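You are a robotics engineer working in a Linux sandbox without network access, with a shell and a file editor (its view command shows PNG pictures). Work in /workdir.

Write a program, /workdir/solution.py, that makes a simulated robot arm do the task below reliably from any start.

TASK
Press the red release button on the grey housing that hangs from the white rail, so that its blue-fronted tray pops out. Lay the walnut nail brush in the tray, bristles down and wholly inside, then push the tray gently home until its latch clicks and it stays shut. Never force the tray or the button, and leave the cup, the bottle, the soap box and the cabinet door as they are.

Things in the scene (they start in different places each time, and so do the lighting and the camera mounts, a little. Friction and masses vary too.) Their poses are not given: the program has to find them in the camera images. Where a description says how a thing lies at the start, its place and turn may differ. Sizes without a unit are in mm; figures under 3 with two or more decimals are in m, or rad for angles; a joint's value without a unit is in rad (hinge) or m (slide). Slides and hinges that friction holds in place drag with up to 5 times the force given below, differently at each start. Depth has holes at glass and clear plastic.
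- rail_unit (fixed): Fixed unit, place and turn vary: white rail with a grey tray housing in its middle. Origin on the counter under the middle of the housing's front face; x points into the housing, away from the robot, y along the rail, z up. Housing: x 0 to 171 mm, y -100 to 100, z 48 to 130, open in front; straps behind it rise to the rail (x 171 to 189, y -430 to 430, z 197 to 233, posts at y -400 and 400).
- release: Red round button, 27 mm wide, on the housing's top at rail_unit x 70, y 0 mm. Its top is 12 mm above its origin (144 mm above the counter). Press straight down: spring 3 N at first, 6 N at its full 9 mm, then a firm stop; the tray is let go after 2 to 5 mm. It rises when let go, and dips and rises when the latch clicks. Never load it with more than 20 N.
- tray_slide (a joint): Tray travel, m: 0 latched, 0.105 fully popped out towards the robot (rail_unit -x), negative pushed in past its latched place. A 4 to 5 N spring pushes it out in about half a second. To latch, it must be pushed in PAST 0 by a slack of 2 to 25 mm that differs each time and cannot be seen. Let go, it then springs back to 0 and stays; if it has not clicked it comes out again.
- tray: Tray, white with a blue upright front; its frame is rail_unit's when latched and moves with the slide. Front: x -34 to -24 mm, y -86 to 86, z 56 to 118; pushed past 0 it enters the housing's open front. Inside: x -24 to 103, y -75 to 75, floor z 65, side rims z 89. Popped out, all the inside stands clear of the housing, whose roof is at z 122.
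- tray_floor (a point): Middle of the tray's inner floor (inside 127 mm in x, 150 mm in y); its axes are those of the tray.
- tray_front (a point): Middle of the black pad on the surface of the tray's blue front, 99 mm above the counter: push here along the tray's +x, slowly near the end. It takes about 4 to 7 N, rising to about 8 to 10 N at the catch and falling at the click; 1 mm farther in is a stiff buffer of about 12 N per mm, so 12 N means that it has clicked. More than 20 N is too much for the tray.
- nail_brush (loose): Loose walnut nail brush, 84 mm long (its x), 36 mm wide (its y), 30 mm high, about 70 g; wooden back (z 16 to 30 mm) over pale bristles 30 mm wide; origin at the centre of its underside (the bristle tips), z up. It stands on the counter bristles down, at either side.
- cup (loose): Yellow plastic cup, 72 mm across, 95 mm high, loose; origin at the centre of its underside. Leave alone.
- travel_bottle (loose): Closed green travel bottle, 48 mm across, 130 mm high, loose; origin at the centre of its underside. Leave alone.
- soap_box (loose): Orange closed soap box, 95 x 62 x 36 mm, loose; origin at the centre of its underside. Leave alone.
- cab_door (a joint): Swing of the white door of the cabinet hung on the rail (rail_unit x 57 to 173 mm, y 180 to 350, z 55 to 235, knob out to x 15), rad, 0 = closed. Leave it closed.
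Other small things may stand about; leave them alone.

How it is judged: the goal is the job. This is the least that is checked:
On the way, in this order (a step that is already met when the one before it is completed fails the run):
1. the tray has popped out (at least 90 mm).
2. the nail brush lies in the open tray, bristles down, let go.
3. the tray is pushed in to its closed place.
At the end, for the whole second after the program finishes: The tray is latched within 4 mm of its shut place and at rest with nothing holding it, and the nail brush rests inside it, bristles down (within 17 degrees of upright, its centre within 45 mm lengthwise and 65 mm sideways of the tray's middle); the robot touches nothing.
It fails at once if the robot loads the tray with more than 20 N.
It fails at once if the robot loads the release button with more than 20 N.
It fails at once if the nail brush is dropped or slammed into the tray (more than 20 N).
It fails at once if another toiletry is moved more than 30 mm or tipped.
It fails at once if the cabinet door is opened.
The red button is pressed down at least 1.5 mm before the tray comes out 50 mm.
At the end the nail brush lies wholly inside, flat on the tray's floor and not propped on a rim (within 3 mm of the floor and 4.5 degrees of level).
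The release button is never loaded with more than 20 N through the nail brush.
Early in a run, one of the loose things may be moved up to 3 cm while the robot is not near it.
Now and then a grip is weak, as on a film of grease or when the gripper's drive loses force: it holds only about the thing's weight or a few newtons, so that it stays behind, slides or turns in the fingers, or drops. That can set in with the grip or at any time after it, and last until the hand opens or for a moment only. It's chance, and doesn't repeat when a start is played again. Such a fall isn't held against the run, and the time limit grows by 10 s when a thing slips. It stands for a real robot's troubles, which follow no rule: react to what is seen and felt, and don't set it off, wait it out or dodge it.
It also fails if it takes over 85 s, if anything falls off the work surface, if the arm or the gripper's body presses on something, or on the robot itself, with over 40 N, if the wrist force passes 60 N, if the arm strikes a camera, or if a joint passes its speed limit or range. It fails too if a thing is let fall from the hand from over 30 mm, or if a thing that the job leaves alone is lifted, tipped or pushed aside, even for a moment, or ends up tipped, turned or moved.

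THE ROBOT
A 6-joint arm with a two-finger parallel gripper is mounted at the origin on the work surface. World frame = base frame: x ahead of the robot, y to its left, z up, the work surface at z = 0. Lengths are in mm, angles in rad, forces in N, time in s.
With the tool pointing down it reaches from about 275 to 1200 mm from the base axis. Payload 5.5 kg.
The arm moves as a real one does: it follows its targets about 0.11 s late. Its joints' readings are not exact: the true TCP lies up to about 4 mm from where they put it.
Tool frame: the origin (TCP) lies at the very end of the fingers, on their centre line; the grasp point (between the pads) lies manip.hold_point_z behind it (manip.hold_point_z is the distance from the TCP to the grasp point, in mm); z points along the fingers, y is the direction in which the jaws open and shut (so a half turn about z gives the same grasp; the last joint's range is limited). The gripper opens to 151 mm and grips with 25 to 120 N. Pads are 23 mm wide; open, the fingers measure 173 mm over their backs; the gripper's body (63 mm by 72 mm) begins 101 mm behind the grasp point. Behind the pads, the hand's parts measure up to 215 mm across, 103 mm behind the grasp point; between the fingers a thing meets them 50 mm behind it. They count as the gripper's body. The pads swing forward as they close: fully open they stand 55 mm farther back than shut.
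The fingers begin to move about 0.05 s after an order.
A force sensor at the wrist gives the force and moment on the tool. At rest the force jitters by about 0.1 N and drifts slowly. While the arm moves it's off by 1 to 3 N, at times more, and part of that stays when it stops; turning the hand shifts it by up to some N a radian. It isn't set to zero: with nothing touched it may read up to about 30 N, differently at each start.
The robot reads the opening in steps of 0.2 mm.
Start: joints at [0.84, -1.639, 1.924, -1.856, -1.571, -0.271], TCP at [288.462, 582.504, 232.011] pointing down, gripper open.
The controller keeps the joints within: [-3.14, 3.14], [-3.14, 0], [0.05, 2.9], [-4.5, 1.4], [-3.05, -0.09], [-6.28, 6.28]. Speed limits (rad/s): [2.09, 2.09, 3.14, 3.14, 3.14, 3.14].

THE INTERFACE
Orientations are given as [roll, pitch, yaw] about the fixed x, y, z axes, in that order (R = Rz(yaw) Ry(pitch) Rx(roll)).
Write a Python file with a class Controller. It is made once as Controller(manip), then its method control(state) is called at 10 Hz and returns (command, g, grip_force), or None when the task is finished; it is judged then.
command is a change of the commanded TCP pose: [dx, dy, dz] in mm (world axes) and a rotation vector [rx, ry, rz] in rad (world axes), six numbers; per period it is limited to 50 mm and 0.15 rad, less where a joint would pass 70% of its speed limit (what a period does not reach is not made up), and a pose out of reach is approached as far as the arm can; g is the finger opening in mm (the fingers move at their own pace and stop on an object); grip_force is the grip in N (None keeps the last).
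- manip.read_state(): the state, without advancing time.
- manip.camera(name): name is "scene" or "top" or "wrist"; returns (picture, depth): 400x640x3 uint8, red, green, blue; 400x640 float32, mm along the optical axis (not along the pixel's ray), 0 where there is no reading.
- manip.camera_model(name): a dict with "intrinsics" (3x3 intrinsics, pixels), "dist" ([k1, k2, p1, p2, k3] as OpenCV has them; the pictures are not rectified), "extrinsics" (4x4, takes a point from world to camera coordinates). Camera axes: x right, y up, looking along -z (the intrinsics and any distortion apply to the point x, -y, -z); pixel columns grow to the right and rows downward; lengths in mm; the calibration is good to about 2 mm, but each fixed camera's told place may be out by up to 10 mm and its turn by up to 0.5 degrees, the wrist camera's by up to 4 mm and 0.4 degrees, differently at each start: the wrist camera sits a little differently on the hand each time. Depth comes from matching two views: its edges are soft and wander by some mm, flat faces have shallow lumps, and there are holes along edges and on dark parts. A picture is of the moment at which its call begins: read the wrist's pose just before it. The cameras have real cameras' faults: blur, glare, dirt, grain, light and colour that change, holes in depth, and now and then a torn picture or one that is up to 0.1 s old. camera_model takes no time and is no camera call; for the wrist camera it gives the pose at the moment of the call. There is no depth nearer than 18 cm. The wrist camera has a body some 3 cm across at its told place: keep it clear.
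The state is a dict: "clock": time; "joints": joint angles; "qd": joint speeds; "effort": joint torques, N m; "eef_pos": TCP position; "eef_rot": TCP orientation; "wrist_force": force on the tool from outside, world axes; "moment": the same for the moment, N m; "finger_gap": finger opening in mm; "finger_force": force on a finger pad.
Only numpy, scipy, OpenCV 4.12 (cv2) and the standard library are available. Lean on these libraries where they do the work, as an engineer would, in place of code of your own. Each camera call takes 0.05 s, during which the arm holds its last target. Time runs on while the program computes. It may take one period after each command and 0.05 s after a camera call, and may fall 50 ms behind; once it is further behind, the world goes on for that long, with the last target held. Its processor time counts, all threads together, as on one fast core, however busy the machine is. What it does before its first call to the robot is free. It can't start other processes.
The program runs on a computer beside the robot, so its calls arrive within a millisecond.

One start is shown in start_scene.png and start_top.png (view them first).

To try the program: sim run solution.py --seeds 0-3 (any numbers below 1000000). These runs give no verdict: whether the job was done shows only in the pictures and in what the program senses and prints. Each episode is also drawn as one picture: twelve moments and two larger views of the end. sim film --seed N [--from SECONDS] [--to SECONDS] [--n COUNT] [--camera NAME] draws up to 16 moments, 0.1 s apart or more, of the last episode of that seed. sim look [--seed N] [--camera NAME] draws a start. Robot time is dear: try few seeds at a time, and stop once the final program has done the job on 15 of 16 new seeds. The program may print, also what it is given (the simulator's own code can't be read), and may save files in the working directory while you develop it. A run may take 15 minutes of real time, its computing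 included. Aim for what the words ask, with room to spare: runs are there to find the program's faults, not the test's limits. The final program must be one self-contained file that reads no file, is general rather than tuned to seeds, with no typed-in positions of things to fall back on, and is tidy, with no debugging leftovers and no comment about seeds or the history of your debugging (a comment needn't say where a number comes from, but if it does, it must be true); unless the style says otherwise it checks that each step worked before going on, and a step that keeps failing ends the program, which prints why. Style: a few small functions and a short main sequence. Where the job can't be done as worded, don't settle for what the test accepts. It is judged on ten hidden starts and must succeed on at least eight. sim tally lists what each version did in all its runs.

View /workdir/start_scene.png

View /workdir/start_top.png

```bash
cd /workdir; ls -la; sim --help; sim run --help; sim look --help; sim film --help; nproc; python3 -c "import cv2,scipy,numpy;print(cv2.__version__,scipy.__version__,numpy.__version__)"
```

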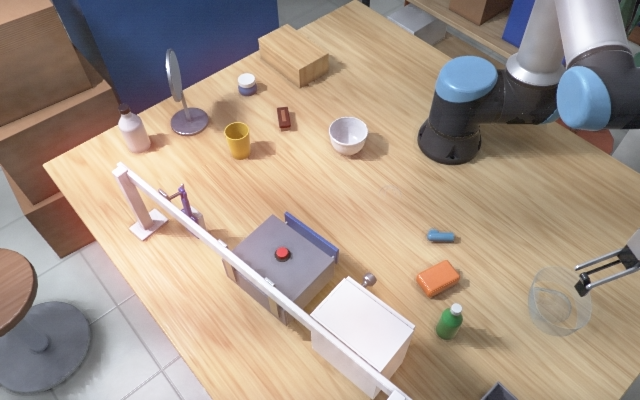

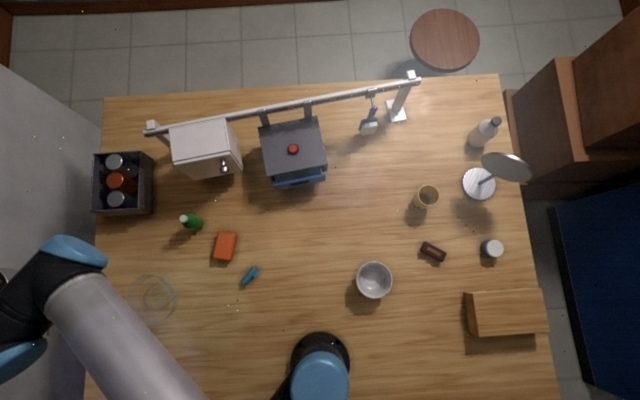

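```text
total 676
drwxr-xr-x  3 agent agent   4096 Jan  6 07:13 .
drwxr-xr-x 23 root  root    4096 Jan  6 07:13 ..
drwxr-xr-x  2 agent agent   4096 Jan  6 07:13 pics
-rw-r--r--  1 agent agent 366951 Jan  1  1970 start_scene.png
-rw-r--r--  1 agent agent 308672 Jan  1  1970 start_top.png
usage: sim [-h] {run,look,film,tally} ...

positional arguments:
  {run,look,film,tally}

options:
  -h, --help            show this help message and exit
usage: sim run [-h] [--seeds SEEDS] [--film] program

positional arguments:
  program

options:
  -h, --help     show this help message and exit
  --seeds SEEDS
  --film
usage: sim look [-h] [--seed SEED] [--camera CAMERA]

options:
  -h, --help       show this help message and exit
  --seed SEED
  --camera CAMERA
usage: sim film [-h] [--seed SEED] [--from START] [--to STOP] [--n N]
                [--camera CAMERA]

options:
  -h, --help       show this help message and exit
  --seed SEED
  --from START
  --to STOP
  --n N
  --camera CAMERA
4
4.12.0 1.16.1 2.3.5
```

```bash
cd /workdir; mkdir -p data; cat > cap.py <<'E'
import numpy as np, pickle, time, os
class Controller:
    def __init__(s, m):
        s.m=m
        d={'state':m.read_state(),'hold':m.hold_point_z}
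        for n in ('scene','top','wrist'):
            d[n]=(m.camera(n),m.camera_model(n))
        d['top2']=(m.camera('top'),m.camera_model('top'))
        d['scene2']=(m.camera('scene'),m.camera_model('scene'))
        k=len(os.listdir('/workdir/data'))
        pickle.dump(d,open('/workdir/data/s%d_%d.pkl'%(k,os.getpid()),'wb'))
        if k==0:
            print(d['state'],d['hold'],[d[n][1] for n in ('scene','top','wrist')], [a for a in dir(m) if a[0]!='_'])
    def control(s,st): return None
E
sim run cap.py --seeds 0-0; ls data pics; sim tally
```

```text
seed 0: ran (1.55 s)
  peaks (forces smoothed over 0.04 s; joint_speed as a share of its limit): {'wrist_N': 0.04, 'joint_speed': 0.0}
  printed:
    {'clock': 0.0, 'joints': array([ 0.83997666, -1.63871281,  1.92424464, -1.85629109, -1.57079906,
           -0.27106074]), 'qd': array([ 0.00104703, -0.0005912 , -0.0017854 , -0.00089425, -0.00145191,
           -0.00017203]), 'effort': array([ 2.58294958e-02, -4.03472586e+01, -4.72001346e+01, -4.56524249e+00,
            2.29472810e-03,  1.26514175e-02]), 'eef_pos': array([288.45559321, 582.47553271, 231.98801159]), 'eef_rot': array([-3.14158536e+00,  3.64495385e-05,  1.11103740e+00]), 'wrist_force': array([ 2.32165672,  4.32677779, -7.23871232]), 'moment': array([ 0.09971502, -0.13161422, -0.04604331]), 'finger_force': 0.0, 'finger_gap': 150.809} 18.0 [{'intrinsics': array([[509.1,   0. , 317.3],
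           [  0. , 509.1, 206.6],
           [  0. ,   0. ,   1. ]]), 'dist': array([-0.0003,  0.    ,  0.    ,  0.    ,  0.    ]), 'extrinsics': array([[-7.55856120e-01,  6.54670840e-01,  9.36043922e-03,
             3.84709991e+02],
           [-5.27503572e-01, -6.17378218e-01,  5.83595851e-01,
             1.90862778e+02],
           [ 3.87842117e-01,  4.36176830e-01,  8.11990311e-01,
            -1.56401393e+03],
           [ 0.00000000e+00,  0.00000000e+00,  0.00000000e+00,
             1.00000000e+00]])}, {'intrinsics': array([[356.42222222,   0.        , 319.5       ],
           [  0.        , 356.42222222, 199.5       ],
           [  0.        ,   0.        ,   1.        ]]), 'dist': array([-0.05,  0.06,  0.  ,  0.  ,  0.  ]), 'extrinsics': array([[ 1.96683287e-02, -9.99801492e-01,  3.18323126e-03,
            -3.04093038e+01],
           [ 9.78568838e-01,  1.99031863e-02,  2.04955832e-01,
            -5.14916977e+02],
           [-2.04978503e-01, -9.16127748e-04,  9.78766047e-01,
            -1.15318875e+03],
           [ 0.00000000e+00,  0.00000000e+00,  0.00000000e+00,
             1.00000000e+00]])}, {'intrinsics': array([[393.79,   0.  , 323.54],
           [  0.  , 393.35, 202.65],
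           [  0.  ,   0.  ,   1.  ]]), 'dist': array([-5.146e-02,  5.475e-02, -4.000e-05,  1.700e-04, -1.769e-02]), 'extrinsics': array([[ 8.96286260e-01, -4.43475632e-01, -5.51260041e-04,
            -2.33999233e+01],
           [ 4.17911378e-01,  8.45034274e-01, -3.33567318e-01,
            -5.45905430e+02],
           [ 1.48394811e-01,  2.98741426e-01,  9.42726122e-01,
            -6.76111325e+02],
           [ 0.00000000e+00,  0.00000000e+00,  0.00000000e+00,
             1.00000000e+00]])}] ['Unreachable', 'camera', 'camera_model', 'hold_point_z', 'read_state']
1 run
data:
s0_879.pkl

pics:
version 1, cap.py: 1 runs, on seeds 0; peak wrist force 0 N, highest fall 0 mm, largest shift of a thing to be left alone 0 mm
The program as it stands hasn't run.
```

```bash
cd /workdir; sim run cap.py --seeds 1-7; ls data pics; cat > mont.py <<'E'
import pickle,glob,cv2,numpy as np
fs=sorted(glob.glob('data/s*.pkl'))
for n in ('top','scene','wrist'):
    ims=[pickle.load(open(f,'rb'))[n][0][0][:,:,::-1] for f in fs]
    cv2.imwrite('m_%s.png'%n,np.vstack([np.hstack(ims[i:i+2]) for i in range(0,8,2)]))
E
python3 mont.py
```

```text
seed 1: ran (1.55 s)
  peaks (forces smoothed over 0.04 s; joint_speed as a share of its limit): {'wrist_N': 0.04, 'joint_speed': 0.0}
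seed 2: ran (1.55 s)
  peaks (forces smoothed over 0.04 s; joint_speed as a share of its limit): {'wrist_N': 0.04, 'joint_speed': 0.0}
seed 3: ran (1.55 s)
  peaks (forces smoothed over 0.04 s; joint_speed as a share of its limit): {'wrist_N': 0.04, 'joint_speed': 0.0}
seed 4: ran (1.55 s)
  peaks (forces smoothed over 0.04 s; joint_speed as a share of its limit): {'wrist_N': 0.04, 'joint_speed': 0.0}
seed 5: ran (1.55 s)
  peaks (forces smoothed over 0.04 s; joint_speed as a share of its limit): {'wrist_N': 0.04, 'joint_speed': 0.0}
seed 6: ran (1.55 s)
  peaks (forces smoothed over 0.04 s; joint_speed as a share of its limit): {'wrist_N': 0.04, 'joint_speed': 0.0}
seed 7: ran (1.55 s)
  peaks (forces smoothed over 0.04 s; joint_speed as a share of its limit): {'wrist_N': 0.04, 'joint_speed': 0.0}
7 run
data:
s0_879.pkl
s1_1167.pkl
s2_1168.pkl
s3_1169.pkl
s4_1171.pkl
s5_2266.pkl
s6_2269.pkl
s7_2263.pkl

pics:
```

View /workdir/m_top.png

View /workdir/m_scene.png

View /workdir/m_wrist.png

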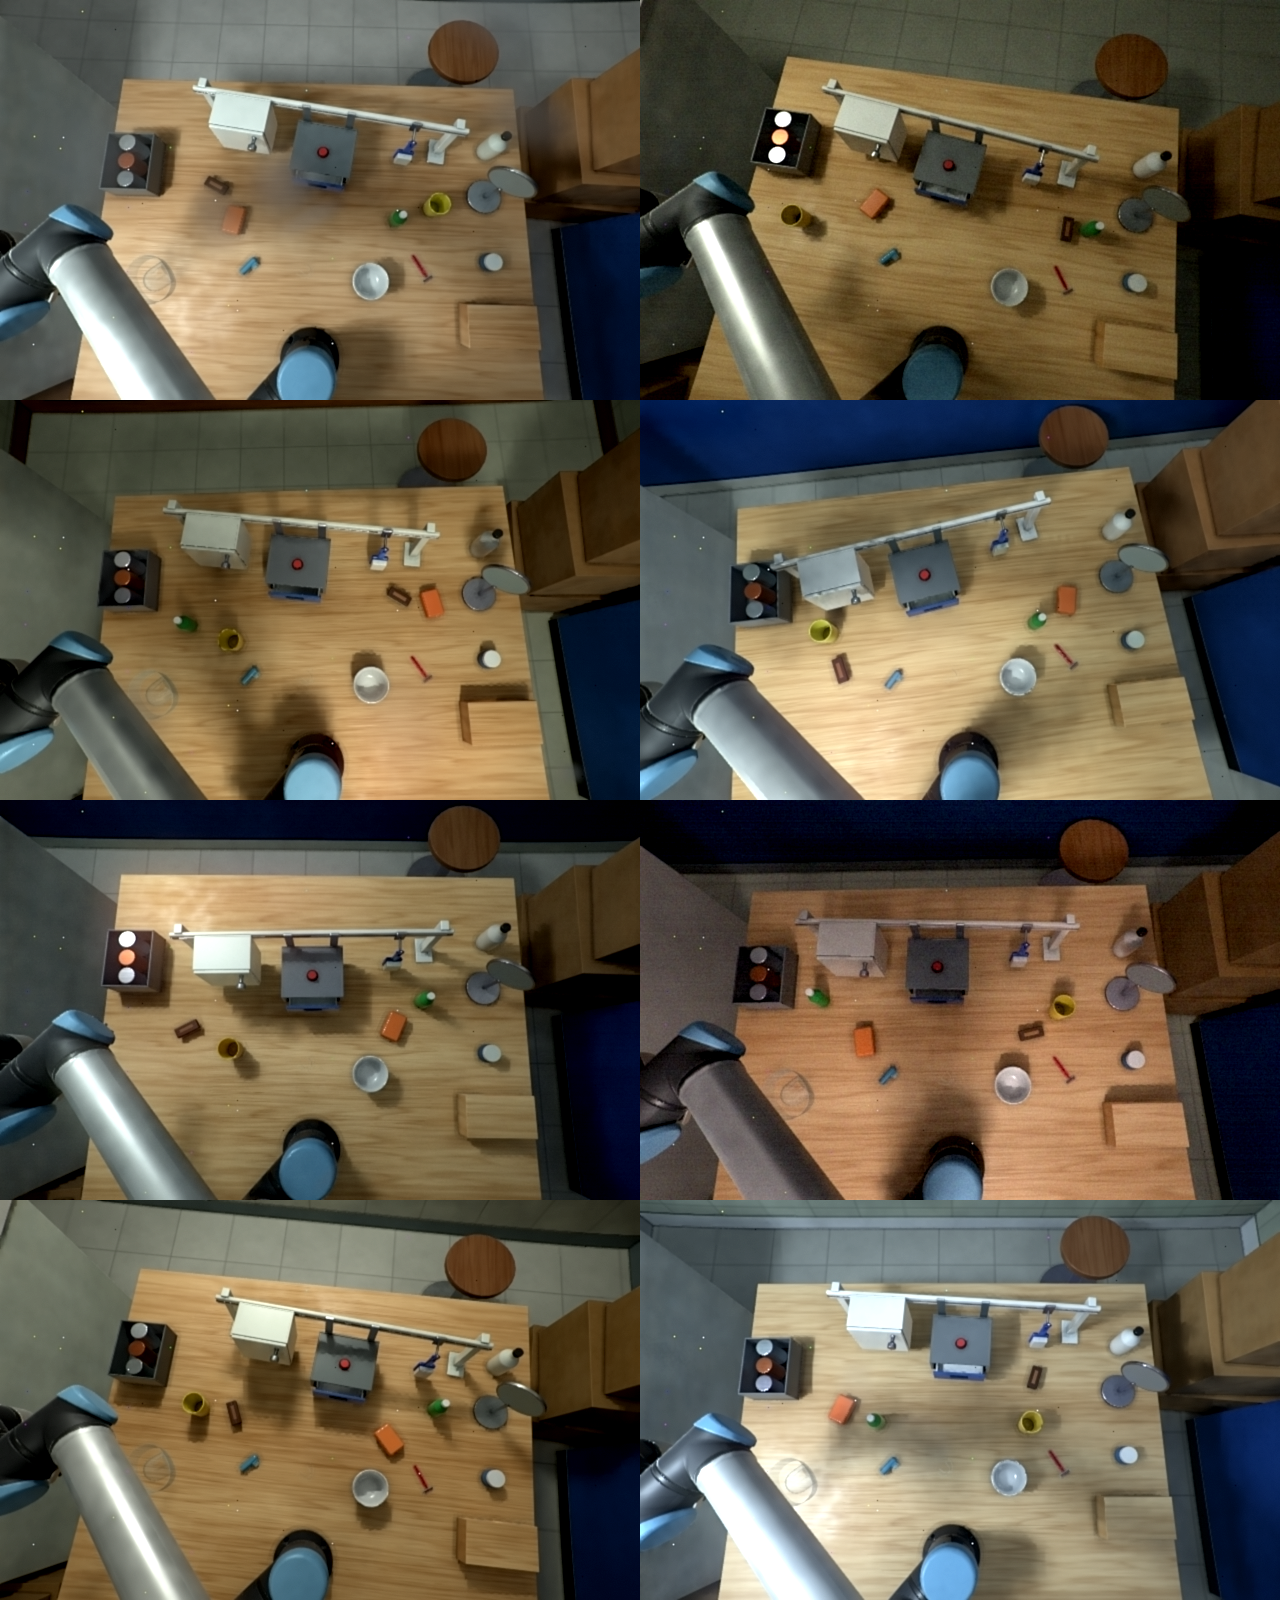

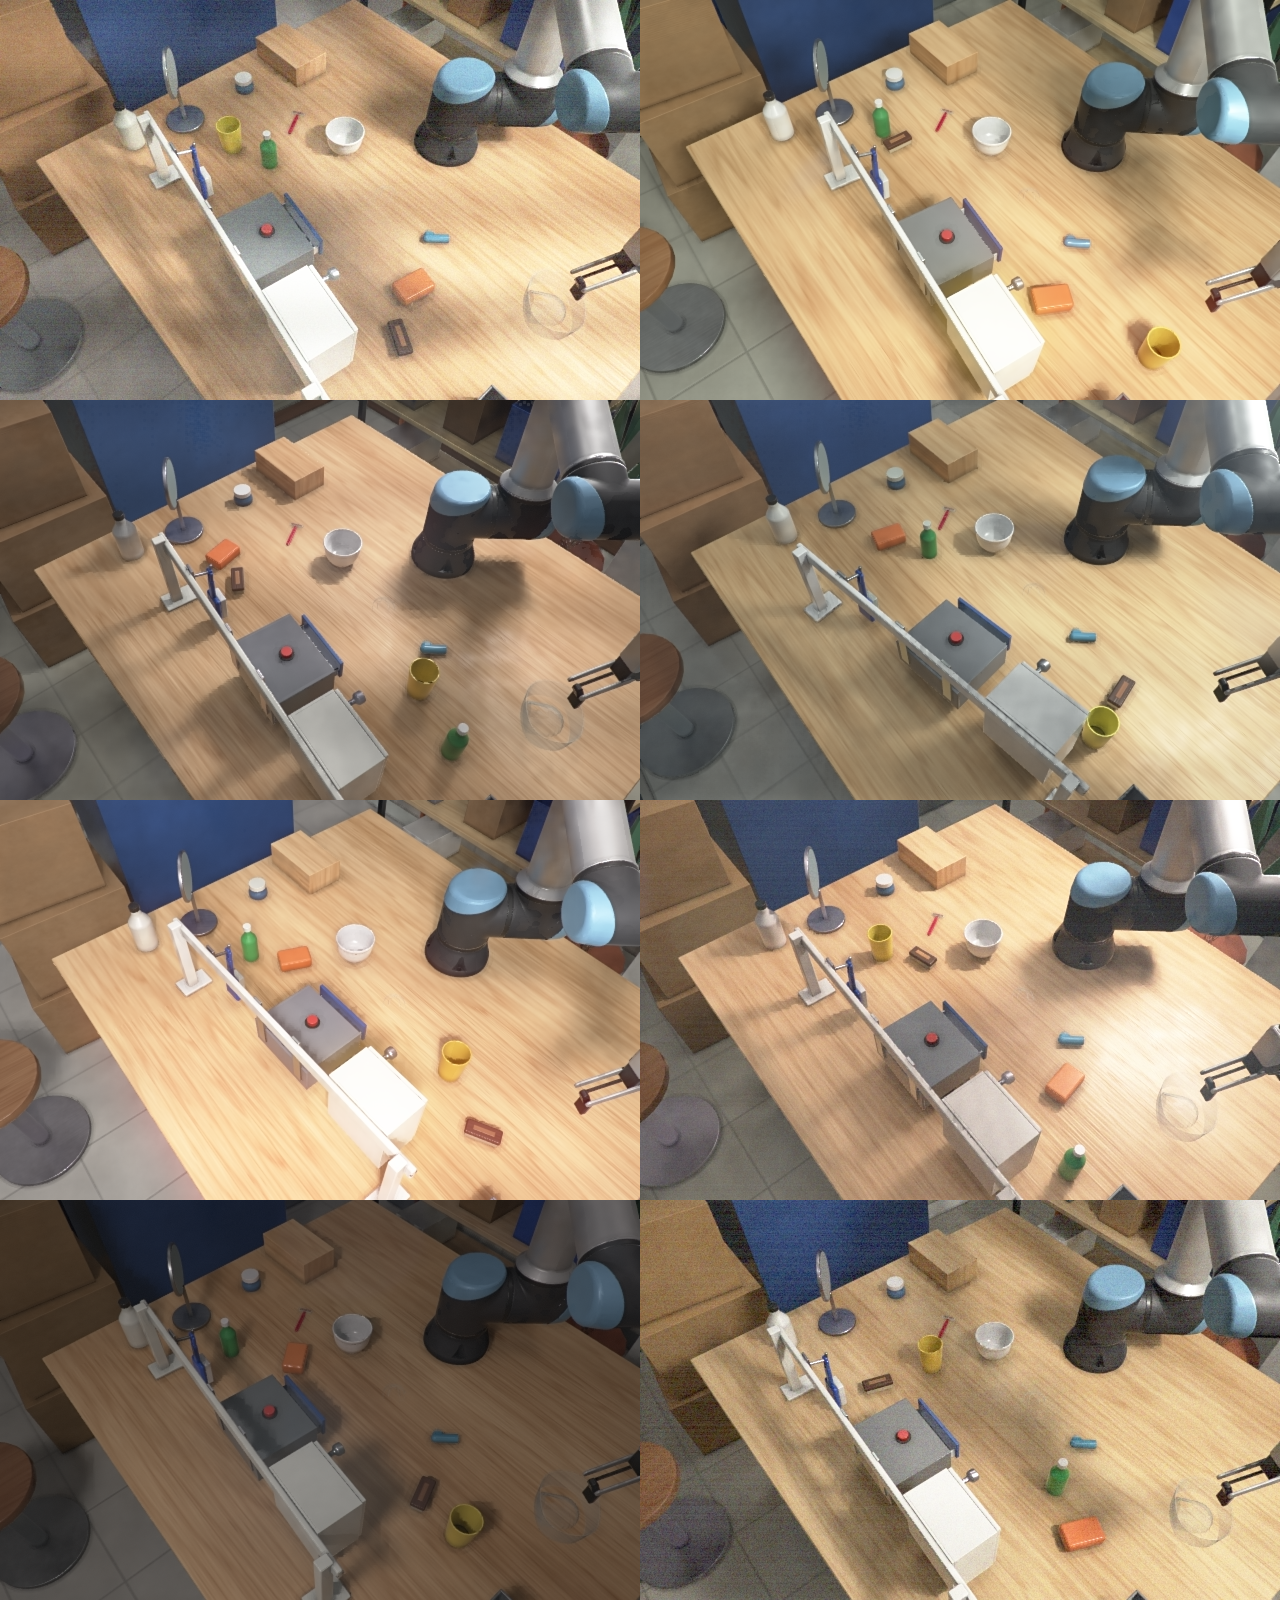

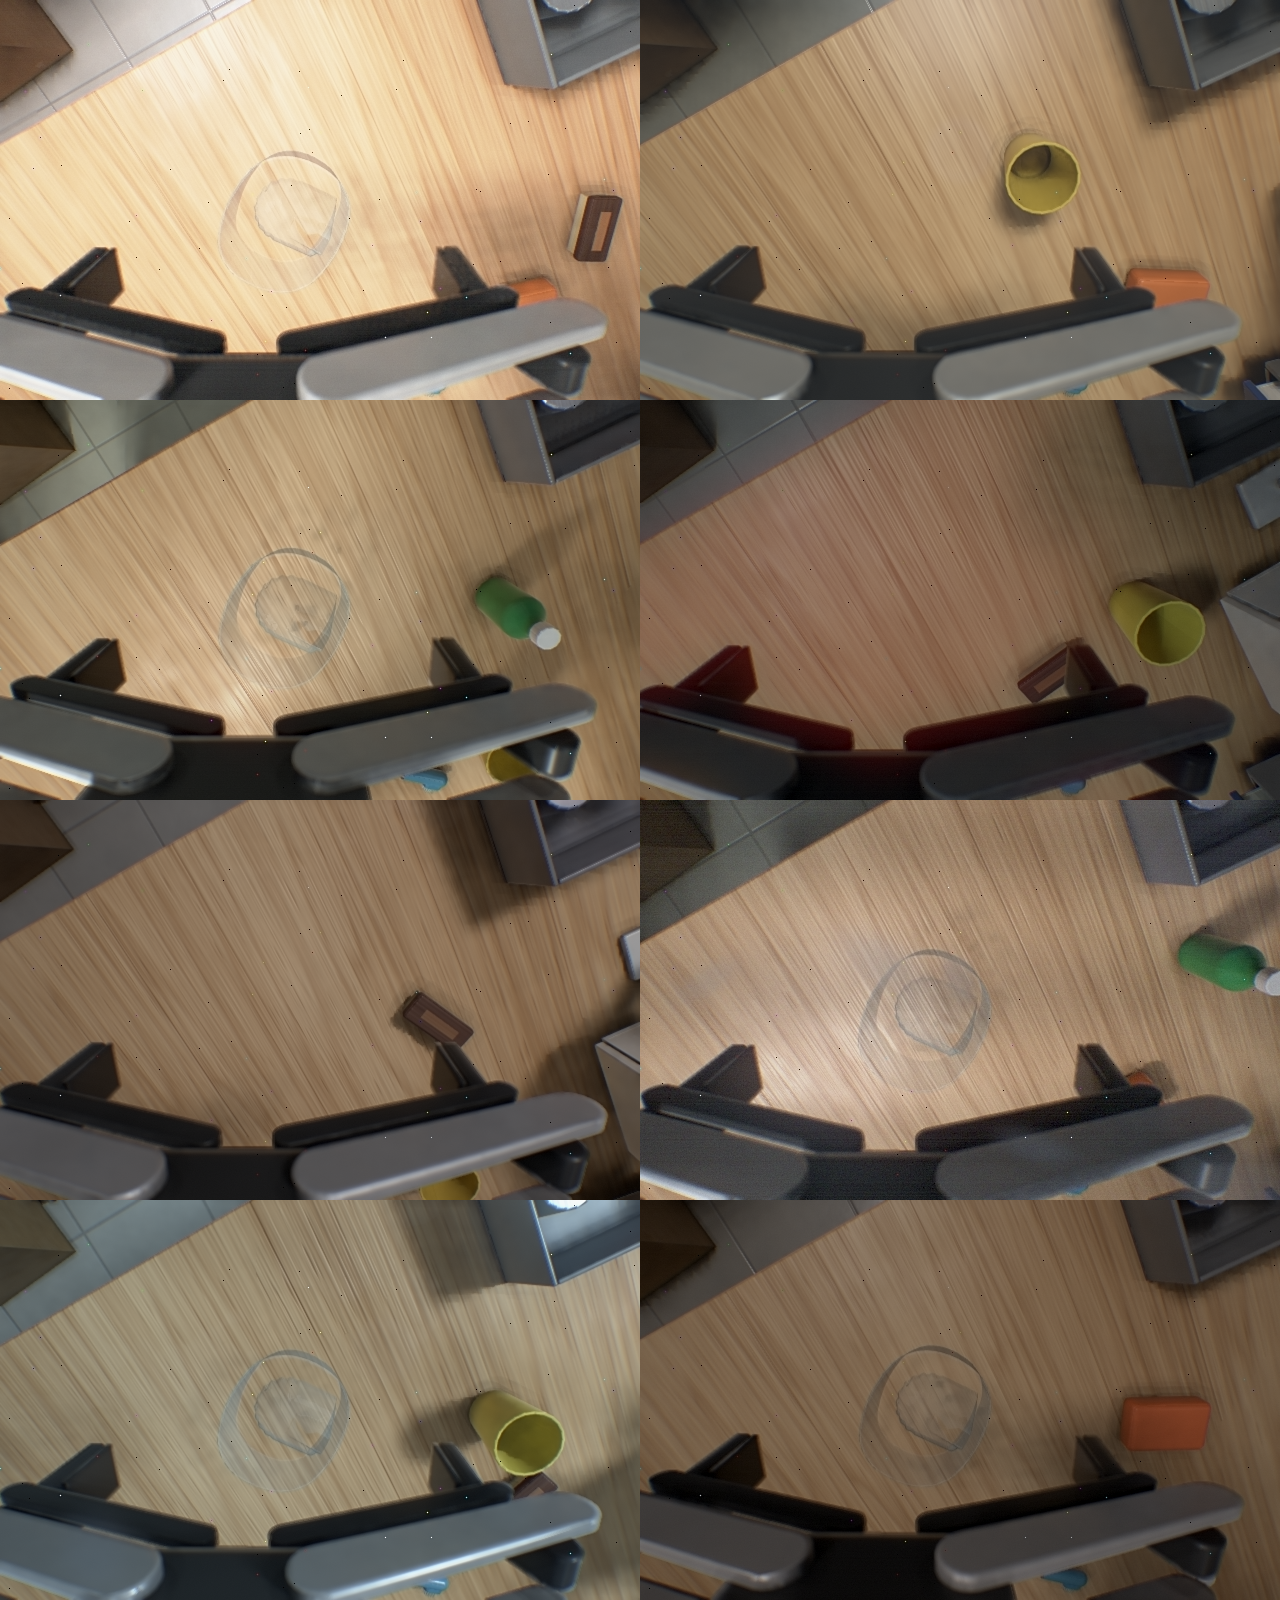

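```bash
cd /workdir; cat > ana.py <<'E'
import pickle,glob,cv2,numpy as np
from scipy.spatial.transform import Rotation as Rot
def cloud(depth,m):
    u,v=np.meshgrid(np.arange(640.),np.arange(400.))
    r=cv2.undistortPoints(np.stack([u,v],-1).reshape(-1,1,2),m['intrinsics'],m['dist']).reshape(400,640,2)
    p=np.stack([r[...,0]*depth,-r[...,1]*depth,-depth],-1)
    T=np.linalg.inv(m['extrinsics'])
    return p@T[:3,:3].T+T[:3,3]
if __name__=='__main__':
  fs=sorted(glob.glob('data/s*.pkl'))
  for n in ('top','scene','wrist'):
    ims=[]
    for f in fs:
        d=pickle.load(open(f,'rb'))
        (im,dep),m=d[n]
        P=cloud(dep,m)
        h=cv2.applyColorMap(np.clip((P[...,2]+20)*(255/180 if n!='wrist' else 255/80),0,255).astype(np.uint8),cv2.COLORMAP_TURBO)
        h[dep==0]=0
        ims.append(h)
        T=np.linalg.inv(m['extrinsics'])
        s=(abs(P[...,2])<20)&(dep>0)
        A=np.c_[P[s][:,:2]-[500,0],np.ones(s.sum())];c=np.linalg.lstsq(A,P[s][:,2],rcond=None)[0]
        print(n,T[:3,3].round(),c.round(4),np.std(A@c-P[s][:,2]).round(2))
        if n=='wrist':
            R=Rot.from_euler('xyz',d['state']['eef_rot']).as_matrix()
            print(R.T@(T[:3,3]-d['state']['eef_pos']),(R.T@-T[:3,2]).round(3))
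    cv2.imwrite('h_%s.png'%n,np.vstack([np.hstack(ims[i:i+2]) for i in range(0,8,2)]))
E
python3 ana.py
```

View /workdir/h_top.png

View /workdir/h_wrist.png

```text
top [ 268.  -21. 1234.] [-3.5000e-03 -7.0000e-04  2.4983e+00] 4.04
top [ 264.  -30. 1219.] [-6.0000e-04  9.0000e-04  9.5341e+00] 4.16
top [ 280.  -29. 1235.] [-3.0000e-04  1.0000e-03 -1.0108e+01] 5.37
top [2.630e+02 1.000e+00 1.213e+03] [ 8.0000e-04  4.9000e-03 -1.1274e+01] 5.53
top [ 292.  -33. 1251.] [-3.2000e-03 -5.8000e-03  4.5042e+00] 3.99
top [ 258.  -15. 1214.] [ 0.0024 -0.0047 -0.1532] 4.17
top [ 246.  -22. 1223.] [ 5.5000e-03 -1.4000e-03  2.6366e+00] 4.18
top [ 268.  -21. 1244.] [ 1.2000e-03 -2.0000e-04 -8.5406e+00] 5.11
scene [ 998.  548. 1155.] [-3.2000e-03  5.9000e-03  7.0585e+00] 3.89
scene [ 969.  578. 1146.] [-2.2000e-03  4.7000e-03 -6.2573e+00] 4.83
scene [1011.  568. 1144.] [-4.2000e-03  7.0000e-04  9.7592e+00] 4.05
scene [ 984.  570. 1152.] [ 2.4000e-03  1.9000e-03 -3.8714e+00] 4.56
scene [ 988.  578. 1147.] [ 0.0018 -0.002  -0.334 ] 4.29
scene [1001.  579. 1159.] [ 0.0028  0.0009 -0.0109] 4.29
scene [ 972.  558. 1128.] [-0.0045  0.0016  0.2741] 4.12
scene [1012.  572. 1150.] [-2.4000e-03 -3.0000e-03  6.3471e+00] 4.11
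wrist [349. 653. 455.] [-2.700e-03  5.000e-04  7.486e-01] 1.96
[  90.17867923   23.39839723 -223.29414357] [-0.334 -0.     0.943]
wrist [349. 653. 455.] [ 0.0056 -0.0025  1.6251] 1.9
[  90.16491999   23.4327705  -223.29990635] [-0.334 -0.     0.943]
wrist [349. 653. 455.] [ 4.0000e-04 -1.7000e-03 -1.9332e+00] 1.94
[  90.16533265   23.41705787 -223.29589965] [-0.334 -0.     0.943]
wrist [349. 653. 455.] [ 1.600e-03 -1.600e-03  1.993e+00] 1.99
[  90.15500528   23.40725282 -223.27776984] [-0.334 -0.     0.943]
wrist [349. 653. 455.] [-8.0000e-04 -1.2000e-03  1.7712e+00] 1.73
[  90.15367421   23.42396284 -223.27138604] [-0.334 -0.     0.943]
wrist [349. 653. 455.] [-3.0000e-04 -1.8000e-03  2.4454e+00] 1.68
[  90.16910072   23.37915618 -223.25701179] [-0.334 -0.     0.943]
wrist [349. 653. 455.] [ 1.6000e-03 -5.1000e-03  5.6924e+00] 1.6
[  90.14740125   23.39435392 -223.26933572] [-0.334 -0.     0.943]
wrist [349. 653. 455.] [ 0.0035 -0.0009  0.2881] 1.86
[  90.15664034   23.42657247 -223.25613685] [-0.334 -0.     0.943]
```

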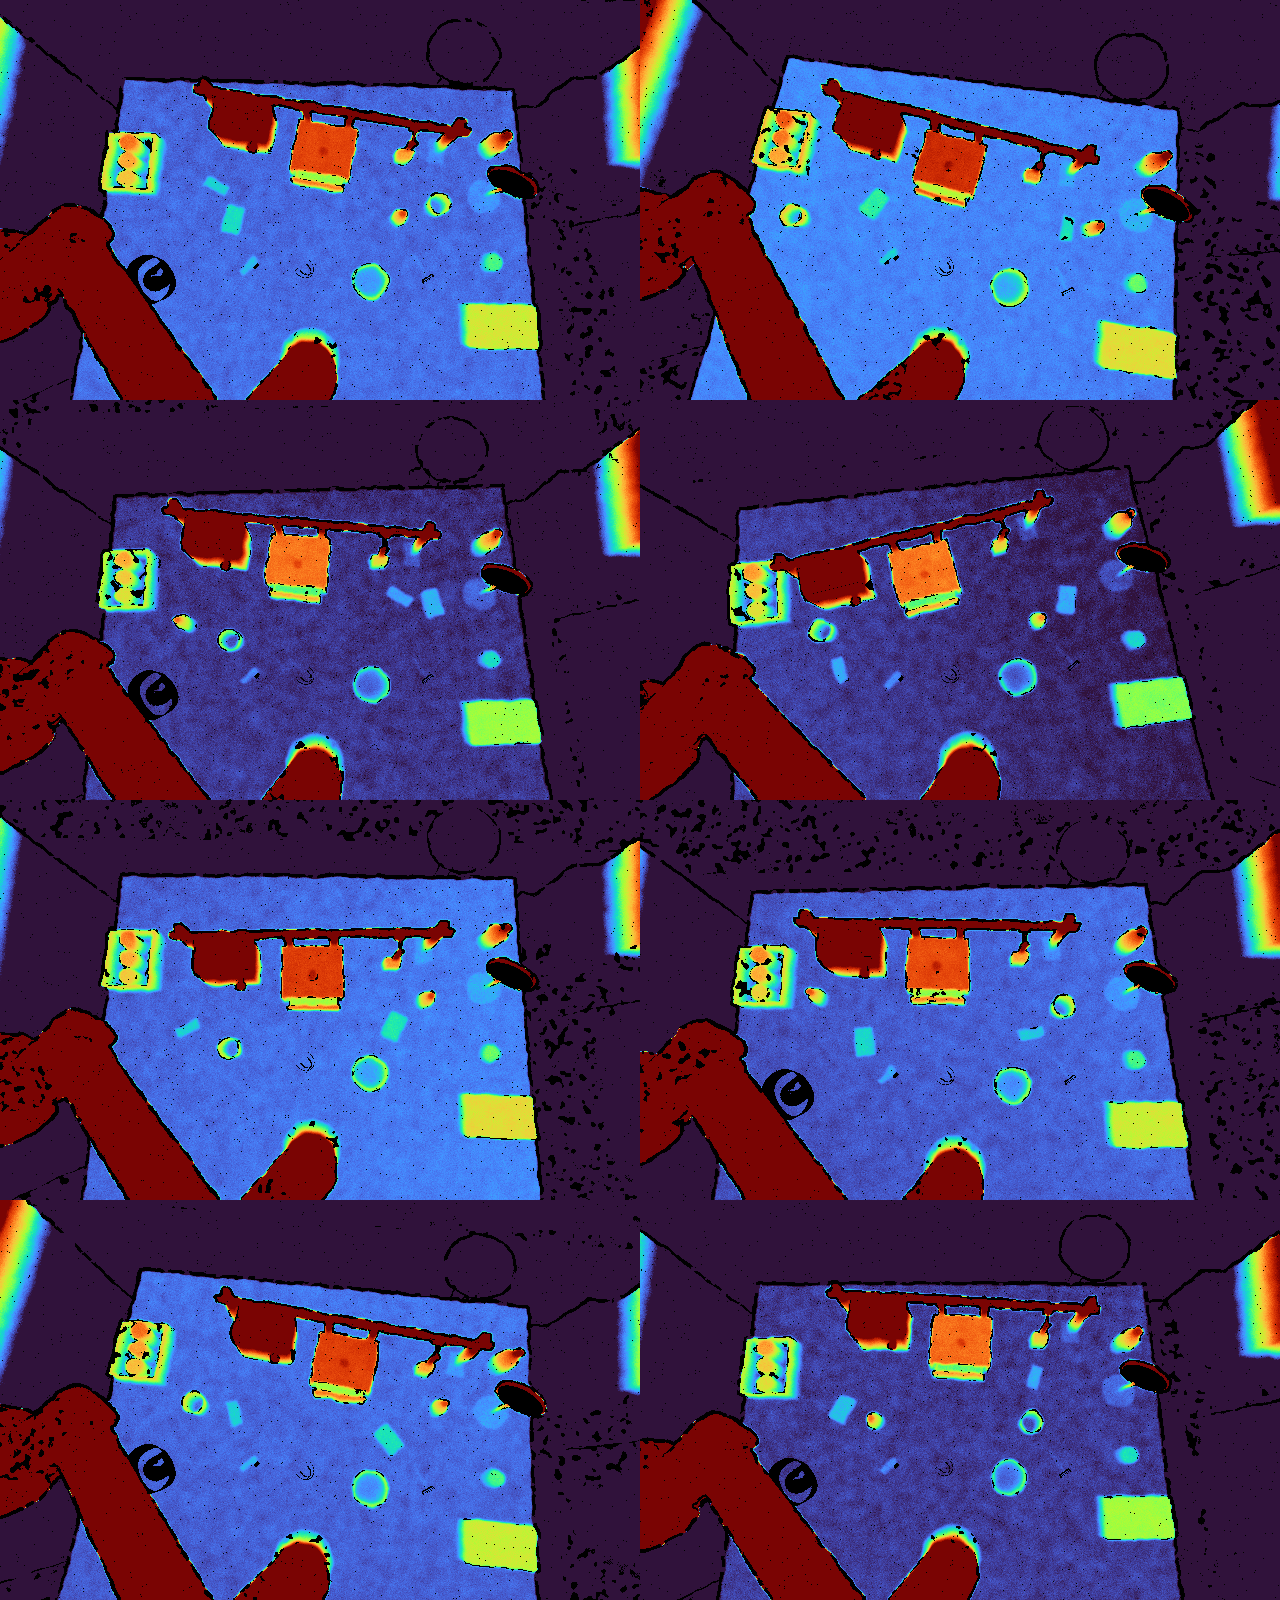

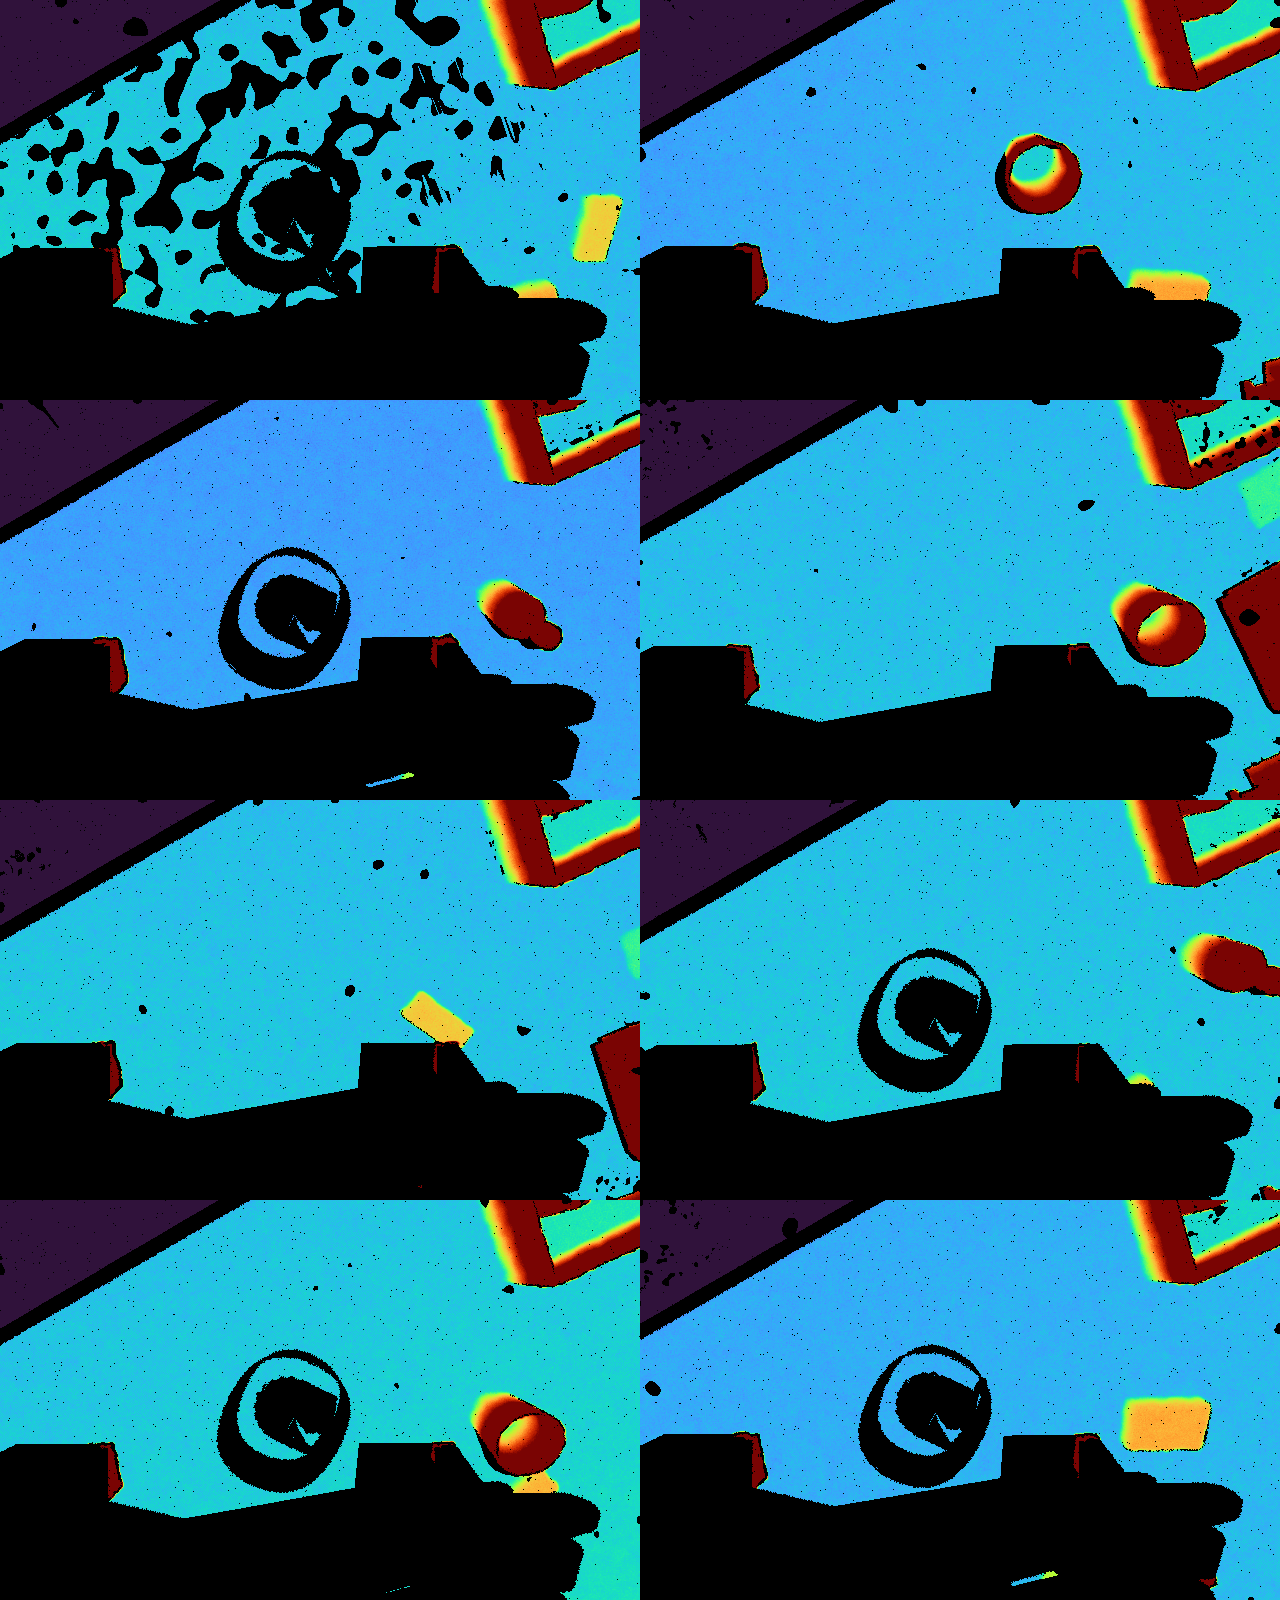

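```bash
cd /workdir; cat > base.py <<'E'
import numpy as np, cv2, pickle, os
from scipy.spatial.transform import Rotation
RAYS={}
def cloud(depth,m,name):
    if name not in RAYS:
        u,v=np.meshgrid(np.arange(640.),np.arange(400.))
        r=cv2.undistortPoints(np.stack([u,v],-1).reshape(-1,1,2),m['intrinsics'],m['dist']).reshape(400,640,2)
        RAYS[name]=np.dstack([r[...,0],-r[...,1],-np.ones((400,640))]).astype(np.float32)
    T=np.linalg.inv(m['extrinsics']).astype(np.float32)
    P=(RAYS[name]*depth[...,None])@T[:3,:3].T+T[:3,3]
    P[depth==0]=np.nan
    return P
def level(P):
    s=P[::6,::6].reshape(-1,3); s=s[abs(s[:,2])<25]
    k=np.ones(len(s),bool);A=np.c_[s[:,:2],np.ones(len(s))]
    for tol in (8,5,4):
        c=np.linalg.lstsq(A[k],s[k,2],rcond=None)[0]; k=abs(A@c-s[:,2])<tol
    P[...,2]-=P[...,:2]@c[:2]+c[2]
    return P
def blobs(P,im,lo,hi,minpx=30):
    m=((P[...,2]>lo)&(P[...,2]<hi)).astype(np.uint8)
    m2=cv2.morphologyEx(cv2.medianBlur(m,3),cv2.MORPH_OPEN,np.ones((3,3),np.uint8))
    n,l,st,_=cv2.connectedComponentsWithStats(m2)
    for i in range(1,n):
        if st[i,4]<minpx: continue
        k=(l==i)&(m>0); p=P[k]
        (cx,cy),(a,b),ang=cv2.minAreaRect(p[:,:2].astype(np.float32))
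        if a<b: a,b,ang=b,a,ang+90
        yield np.array([cx,cy]),a,b,ang,np.median(p[:,2]),np.median(im[k],0),st[i,4]
E
cat > t1.py <<'E'
from base import *
import glob
for f in sorted(glob.glob('data/s*.pkl')):
    d=pickle.load(open(f,'rb'));(im,dep),m=d['top']
    P=level(cloud(dep,m,'top'))
    print(f, 'table',np.median(im[abs(P[...,2])<5],0))
    for lo,hi in((120,150),(215,245),(18,45)):
      for b in blobs(P,im,lo,hi):
        if lo==120 and not (140<b[2] and b[1]<260): continue
        if lo==215 and b[1]<500: continue
        if lo==18 and (b[1]>120 or b[2]<18): continue
        print(lo,b[0].round(),np.round(b[1:5],1),b[5],b[6])
E
python3 t1.py
```

```text
data/s0_879.pkl table [142. 117.  85.]
120 [674. -31.] [194.4 171.5  81.2 129.5] [74. 86. 87.] 2783
215 [718. -40.] [848.1 156.6  81.8 233. ] [213. 231. 224.] 3409
18 [682. 610.] [36.3 35.8 25.5 30.7] [57. 63. 63.] 57
18 [599. 701.] [86.3 20.   5.4 31.2] [56. 56. 56.] 107
18 [617. 604.] [ 47.9  19.2 156.4  29.8] [45. 32. 26.] 67
18 [566. 344.] [85.3 35.2 58.8 28.9] [75. 56. 38.] 217
18 [447. 277.] [ 97.6  63.6 170.2  33.5] [149. 101.  70.] 493
18 [ 315. -581.] [ 56.4  19.4 179.9  29.9] [59. 64. 71.] 86
18 [292. 214.] [ 60.4  22.  137.9  22. ] [ 86. 130. 148.] 101
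18 [ 249. -201.] [93.5 68.9  7.1 28.7] [165. 181. 181.] 206
18 [82. -9.] [105.7  24.3  77.1  31.4] [1.5 0.  0. ] 134
data/s1_1167.pkl table [124.  98.  53.]
120 [617.  55.] [196.8 173.7  84.2 129.7] [63. 67. 60.] 2969
215 [660.  49.] [839.8 151.6  83.1 232.6] [187. 192. 174.] 3495
18 [675. 603.] [ 55.7  25.5 164.7  30.5] [19. 23. 16.] 78
18 [591. 697.] [82.8 19.2  1.8 34.3] [0. 0. 0.] 95
18 [612. 600.] [ 45.7  22.  159.6  30.7] [7. 0. 0.] 59
18 [ 712. -596.] [56.1 20.5 27.2 28. ] [126. 120.  98.] 71
18 [461. 294.] [ 94.3  65.7 151.8  34.8] [165.  98.  53.] 510
18 [ 465. -363.] [ 67.2  38.3 174.   29. ] [38. 15.  0.] 193
18 [296. 209.] [ 48.   22.2 144.   21.8] [49. 80. 85.] 80
18 [ 253. -194.] [93.8 76.   9.4 27.9] [111. 116. 104.] 331
18 [ 325. -578.] [ 54.8  22.2 171.1  28.7] [60.  70.  64.5] 81
data/s2_1168.pkl table [153. 122.  74.]
120 [654.  40.] [199.4 174.7  84.5 130. ] [72. 76. 74.] 2839
215 [694.  30.] [851.7 160.   82.  233. ] [144. 150. 133.] 3346
18 [ 695. -601.] [55.9 20.3 46.  31.9] [101.   86.5  60. ] 57
18 [576. 702.] [67.9 21.4  7.8 31.4] [0. 1. 0.] 92
18 [ 540. -309.] [88.  40.4 56.1 28. ] [68. 42. 17.] 251
18 [ 513. -422.] [99.  66.8 13.1 33.2] [185.  91.  41.] 478
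18 [ 314. -577.] [ 51.1  21.9 173.5  28.8] [63. 60. 53.] 75
18 [ 244. -190.] [94.6 85.9 17.7 28.5] [152.5 150.  134. ] 285
18 [ 35. -67.] [93.9 19.8 27.6 31.7] [39.  8.  0.] 110
data/s3_1169.pkl table [163. 144. 100.]
120 [611.  83.] [196.8 173.4  96.2 130.2] [74. 86. 93.] 2958
215 [654.  86.] [859.7 153.4  98.3 234. ] [142. 157. 159.] 3762
18 [670. 620.] [ 44.9  20.2 166.6  29.2] [28. 39. 43.] 62
18 [ 480. -390.] [ 97.9  62.6 167.7  34. ] [153.  83.  42.] 466
18 [ 316. -575.] [60.2 31.9  2.5 31.8] [55.5 63.5 61. ] 98
18 [332. 401.] [80.9 38.9 15.  29.1] [107.   72.   59.5] 257
18 [ 243. -180.] [ 95.5  92.5 108.7  27.7] [141. 154. 154.] 378
18 [279. 227.] [ 56.9  18.9 132.5  22.3] [117. 152. 171.] 90
18 [69. 50.] [109.8  21.4 116.8  30.6] [50. 35. 28.] 142
data/s4_1171.pkl table [139. 119.  79.]
120 [576.  -3.] [190.2 173.6  91.9 130.1] [83. 90. 94.] 2929
215 [621.  -2.] [848.6 155.3  91.6 233.3] [224. 238. 227.] 3559
18 [667. 599.] [ 54.3  26.4 165.9  30.8] [79. 63. 61.] 71
18 [606. 599.] [ 45.2  24.9 161.8  31.7] [56. 28. 20.] 74
18 [ 408. -283.] [ 95.6  65.  153.1  34.3] [154.  82.  35.] 494
18 [392. 430.] [ 83.9  34.6 118.3  29.1] [76. 49. 31.] 209
18 [ 314. -587.] [55.2 21.4 11.  31.6] [52. 61. 61.] 69
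18 [ 251. -194.] [97.4 88.1 60.3 28.1] [ 92. 101. 100.] 347
data/s5_2266.pkl table [163. 115.  76.]
120 [636.  39.] [197.6 170.2  87.3 129.6] [52. 49. 50.] 2971
215 [682.  40.] [843.5 157.5  88.1 233.1] [135. 120. 116.] 3641
18 [ 704. -604.] [59.9 21.9 45.5 30.1] [139. 112. 100.] 63
18 [661. 611.] [ 43.2  26.7 141.3  30.3] [27. 23. 25.] 72
18 [398. 292.] [96.2 65.7  5.9 35. ] [186.  90.  38.] 534
18 [ 415. -269.] [83.  35.1 96.2 27.1] [82. 45. 22.] 227
18 [291. 205.] [ 42.7  20.8 151.3  21.7] [ 60.  85. 101.] 72
18 [ 249. -192.] [92.9 91.5 49.3 27.6] [153. 142. 139.] 360
data/s6_2269.pkl table [144. 111.  64.]
120 [641. -69.] [193.3 174.1  84.6 129.6] [89. 96. 89.] 2867
215 [688. -77.] [840.8 154.9  86.1 232.4] [224. 230. 207.] 3516
18 [667. 604.] [ 53.1  21.9 170.5  28.8] [24. 27. 24.] 63
18 [606. 600.] [ 51.1  31.  159.5  30.4] [12.  0.  0.] 72
18 [575. 697.] [64.4 23.9  1.2 31.6] [ 8. 13.  9.] 101
18 [ 708. -599.] [60.6 19.8 34.7 29.5] [101.   92.   66.5] 74
18 [447. 286.] [86.3 38.3 21.  28.8] [59. 32. 10.] 255
18 [ 415. -246.] [97.3 63.3 45.5 35.7] [181.  97.  39.] 514
18 [ 316. -586.] [57.7 29.1 20.8 29.6] [83. 83. 82.] 105
18 [ 249. -192.] [92.5 91.5 95.4 27.5] [102. 105.  97.] 324
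data/s7_2263.pkl table [163. 150. 122.]
120 [701. -35.] [198.2 175.7  85.1 129.9] [104. 122. 137.] 2750
215 [747. -41.] [847.7 159.   86.2 232.8] [239. 255. 255.] 3357
18 [673. 608.] [ 55.2  19.7 161.4  29.5] [46. 59. 70.] 76
18 [598. 701.] [106.8  18.    0.2  33.5] [30. 31. 39.] 132
18 [ 599. -299.] [ 82.9  39.3 161.7  29.1] [60. 45. 31.] 224
18 [625. 603.] [27.9 21.9 24.9 30.1] [41. 23. 19.] 37
18 [489. 383.] [ 97.7  67.3 151.4  34.9] [209. 126.  89.] 465
18 [ 325. -584.] [ 58.3  25.9 155.8  28.3] [ 93. 109. 127.] 86
18 [297. 205.] [20.5 20.3 89.5 19.9] [ 75. 128. 161.] 40
18 [ 249. -190.] [ 95.5  87.7 178.4  27.5] [142.  160.  175.5] 322
```

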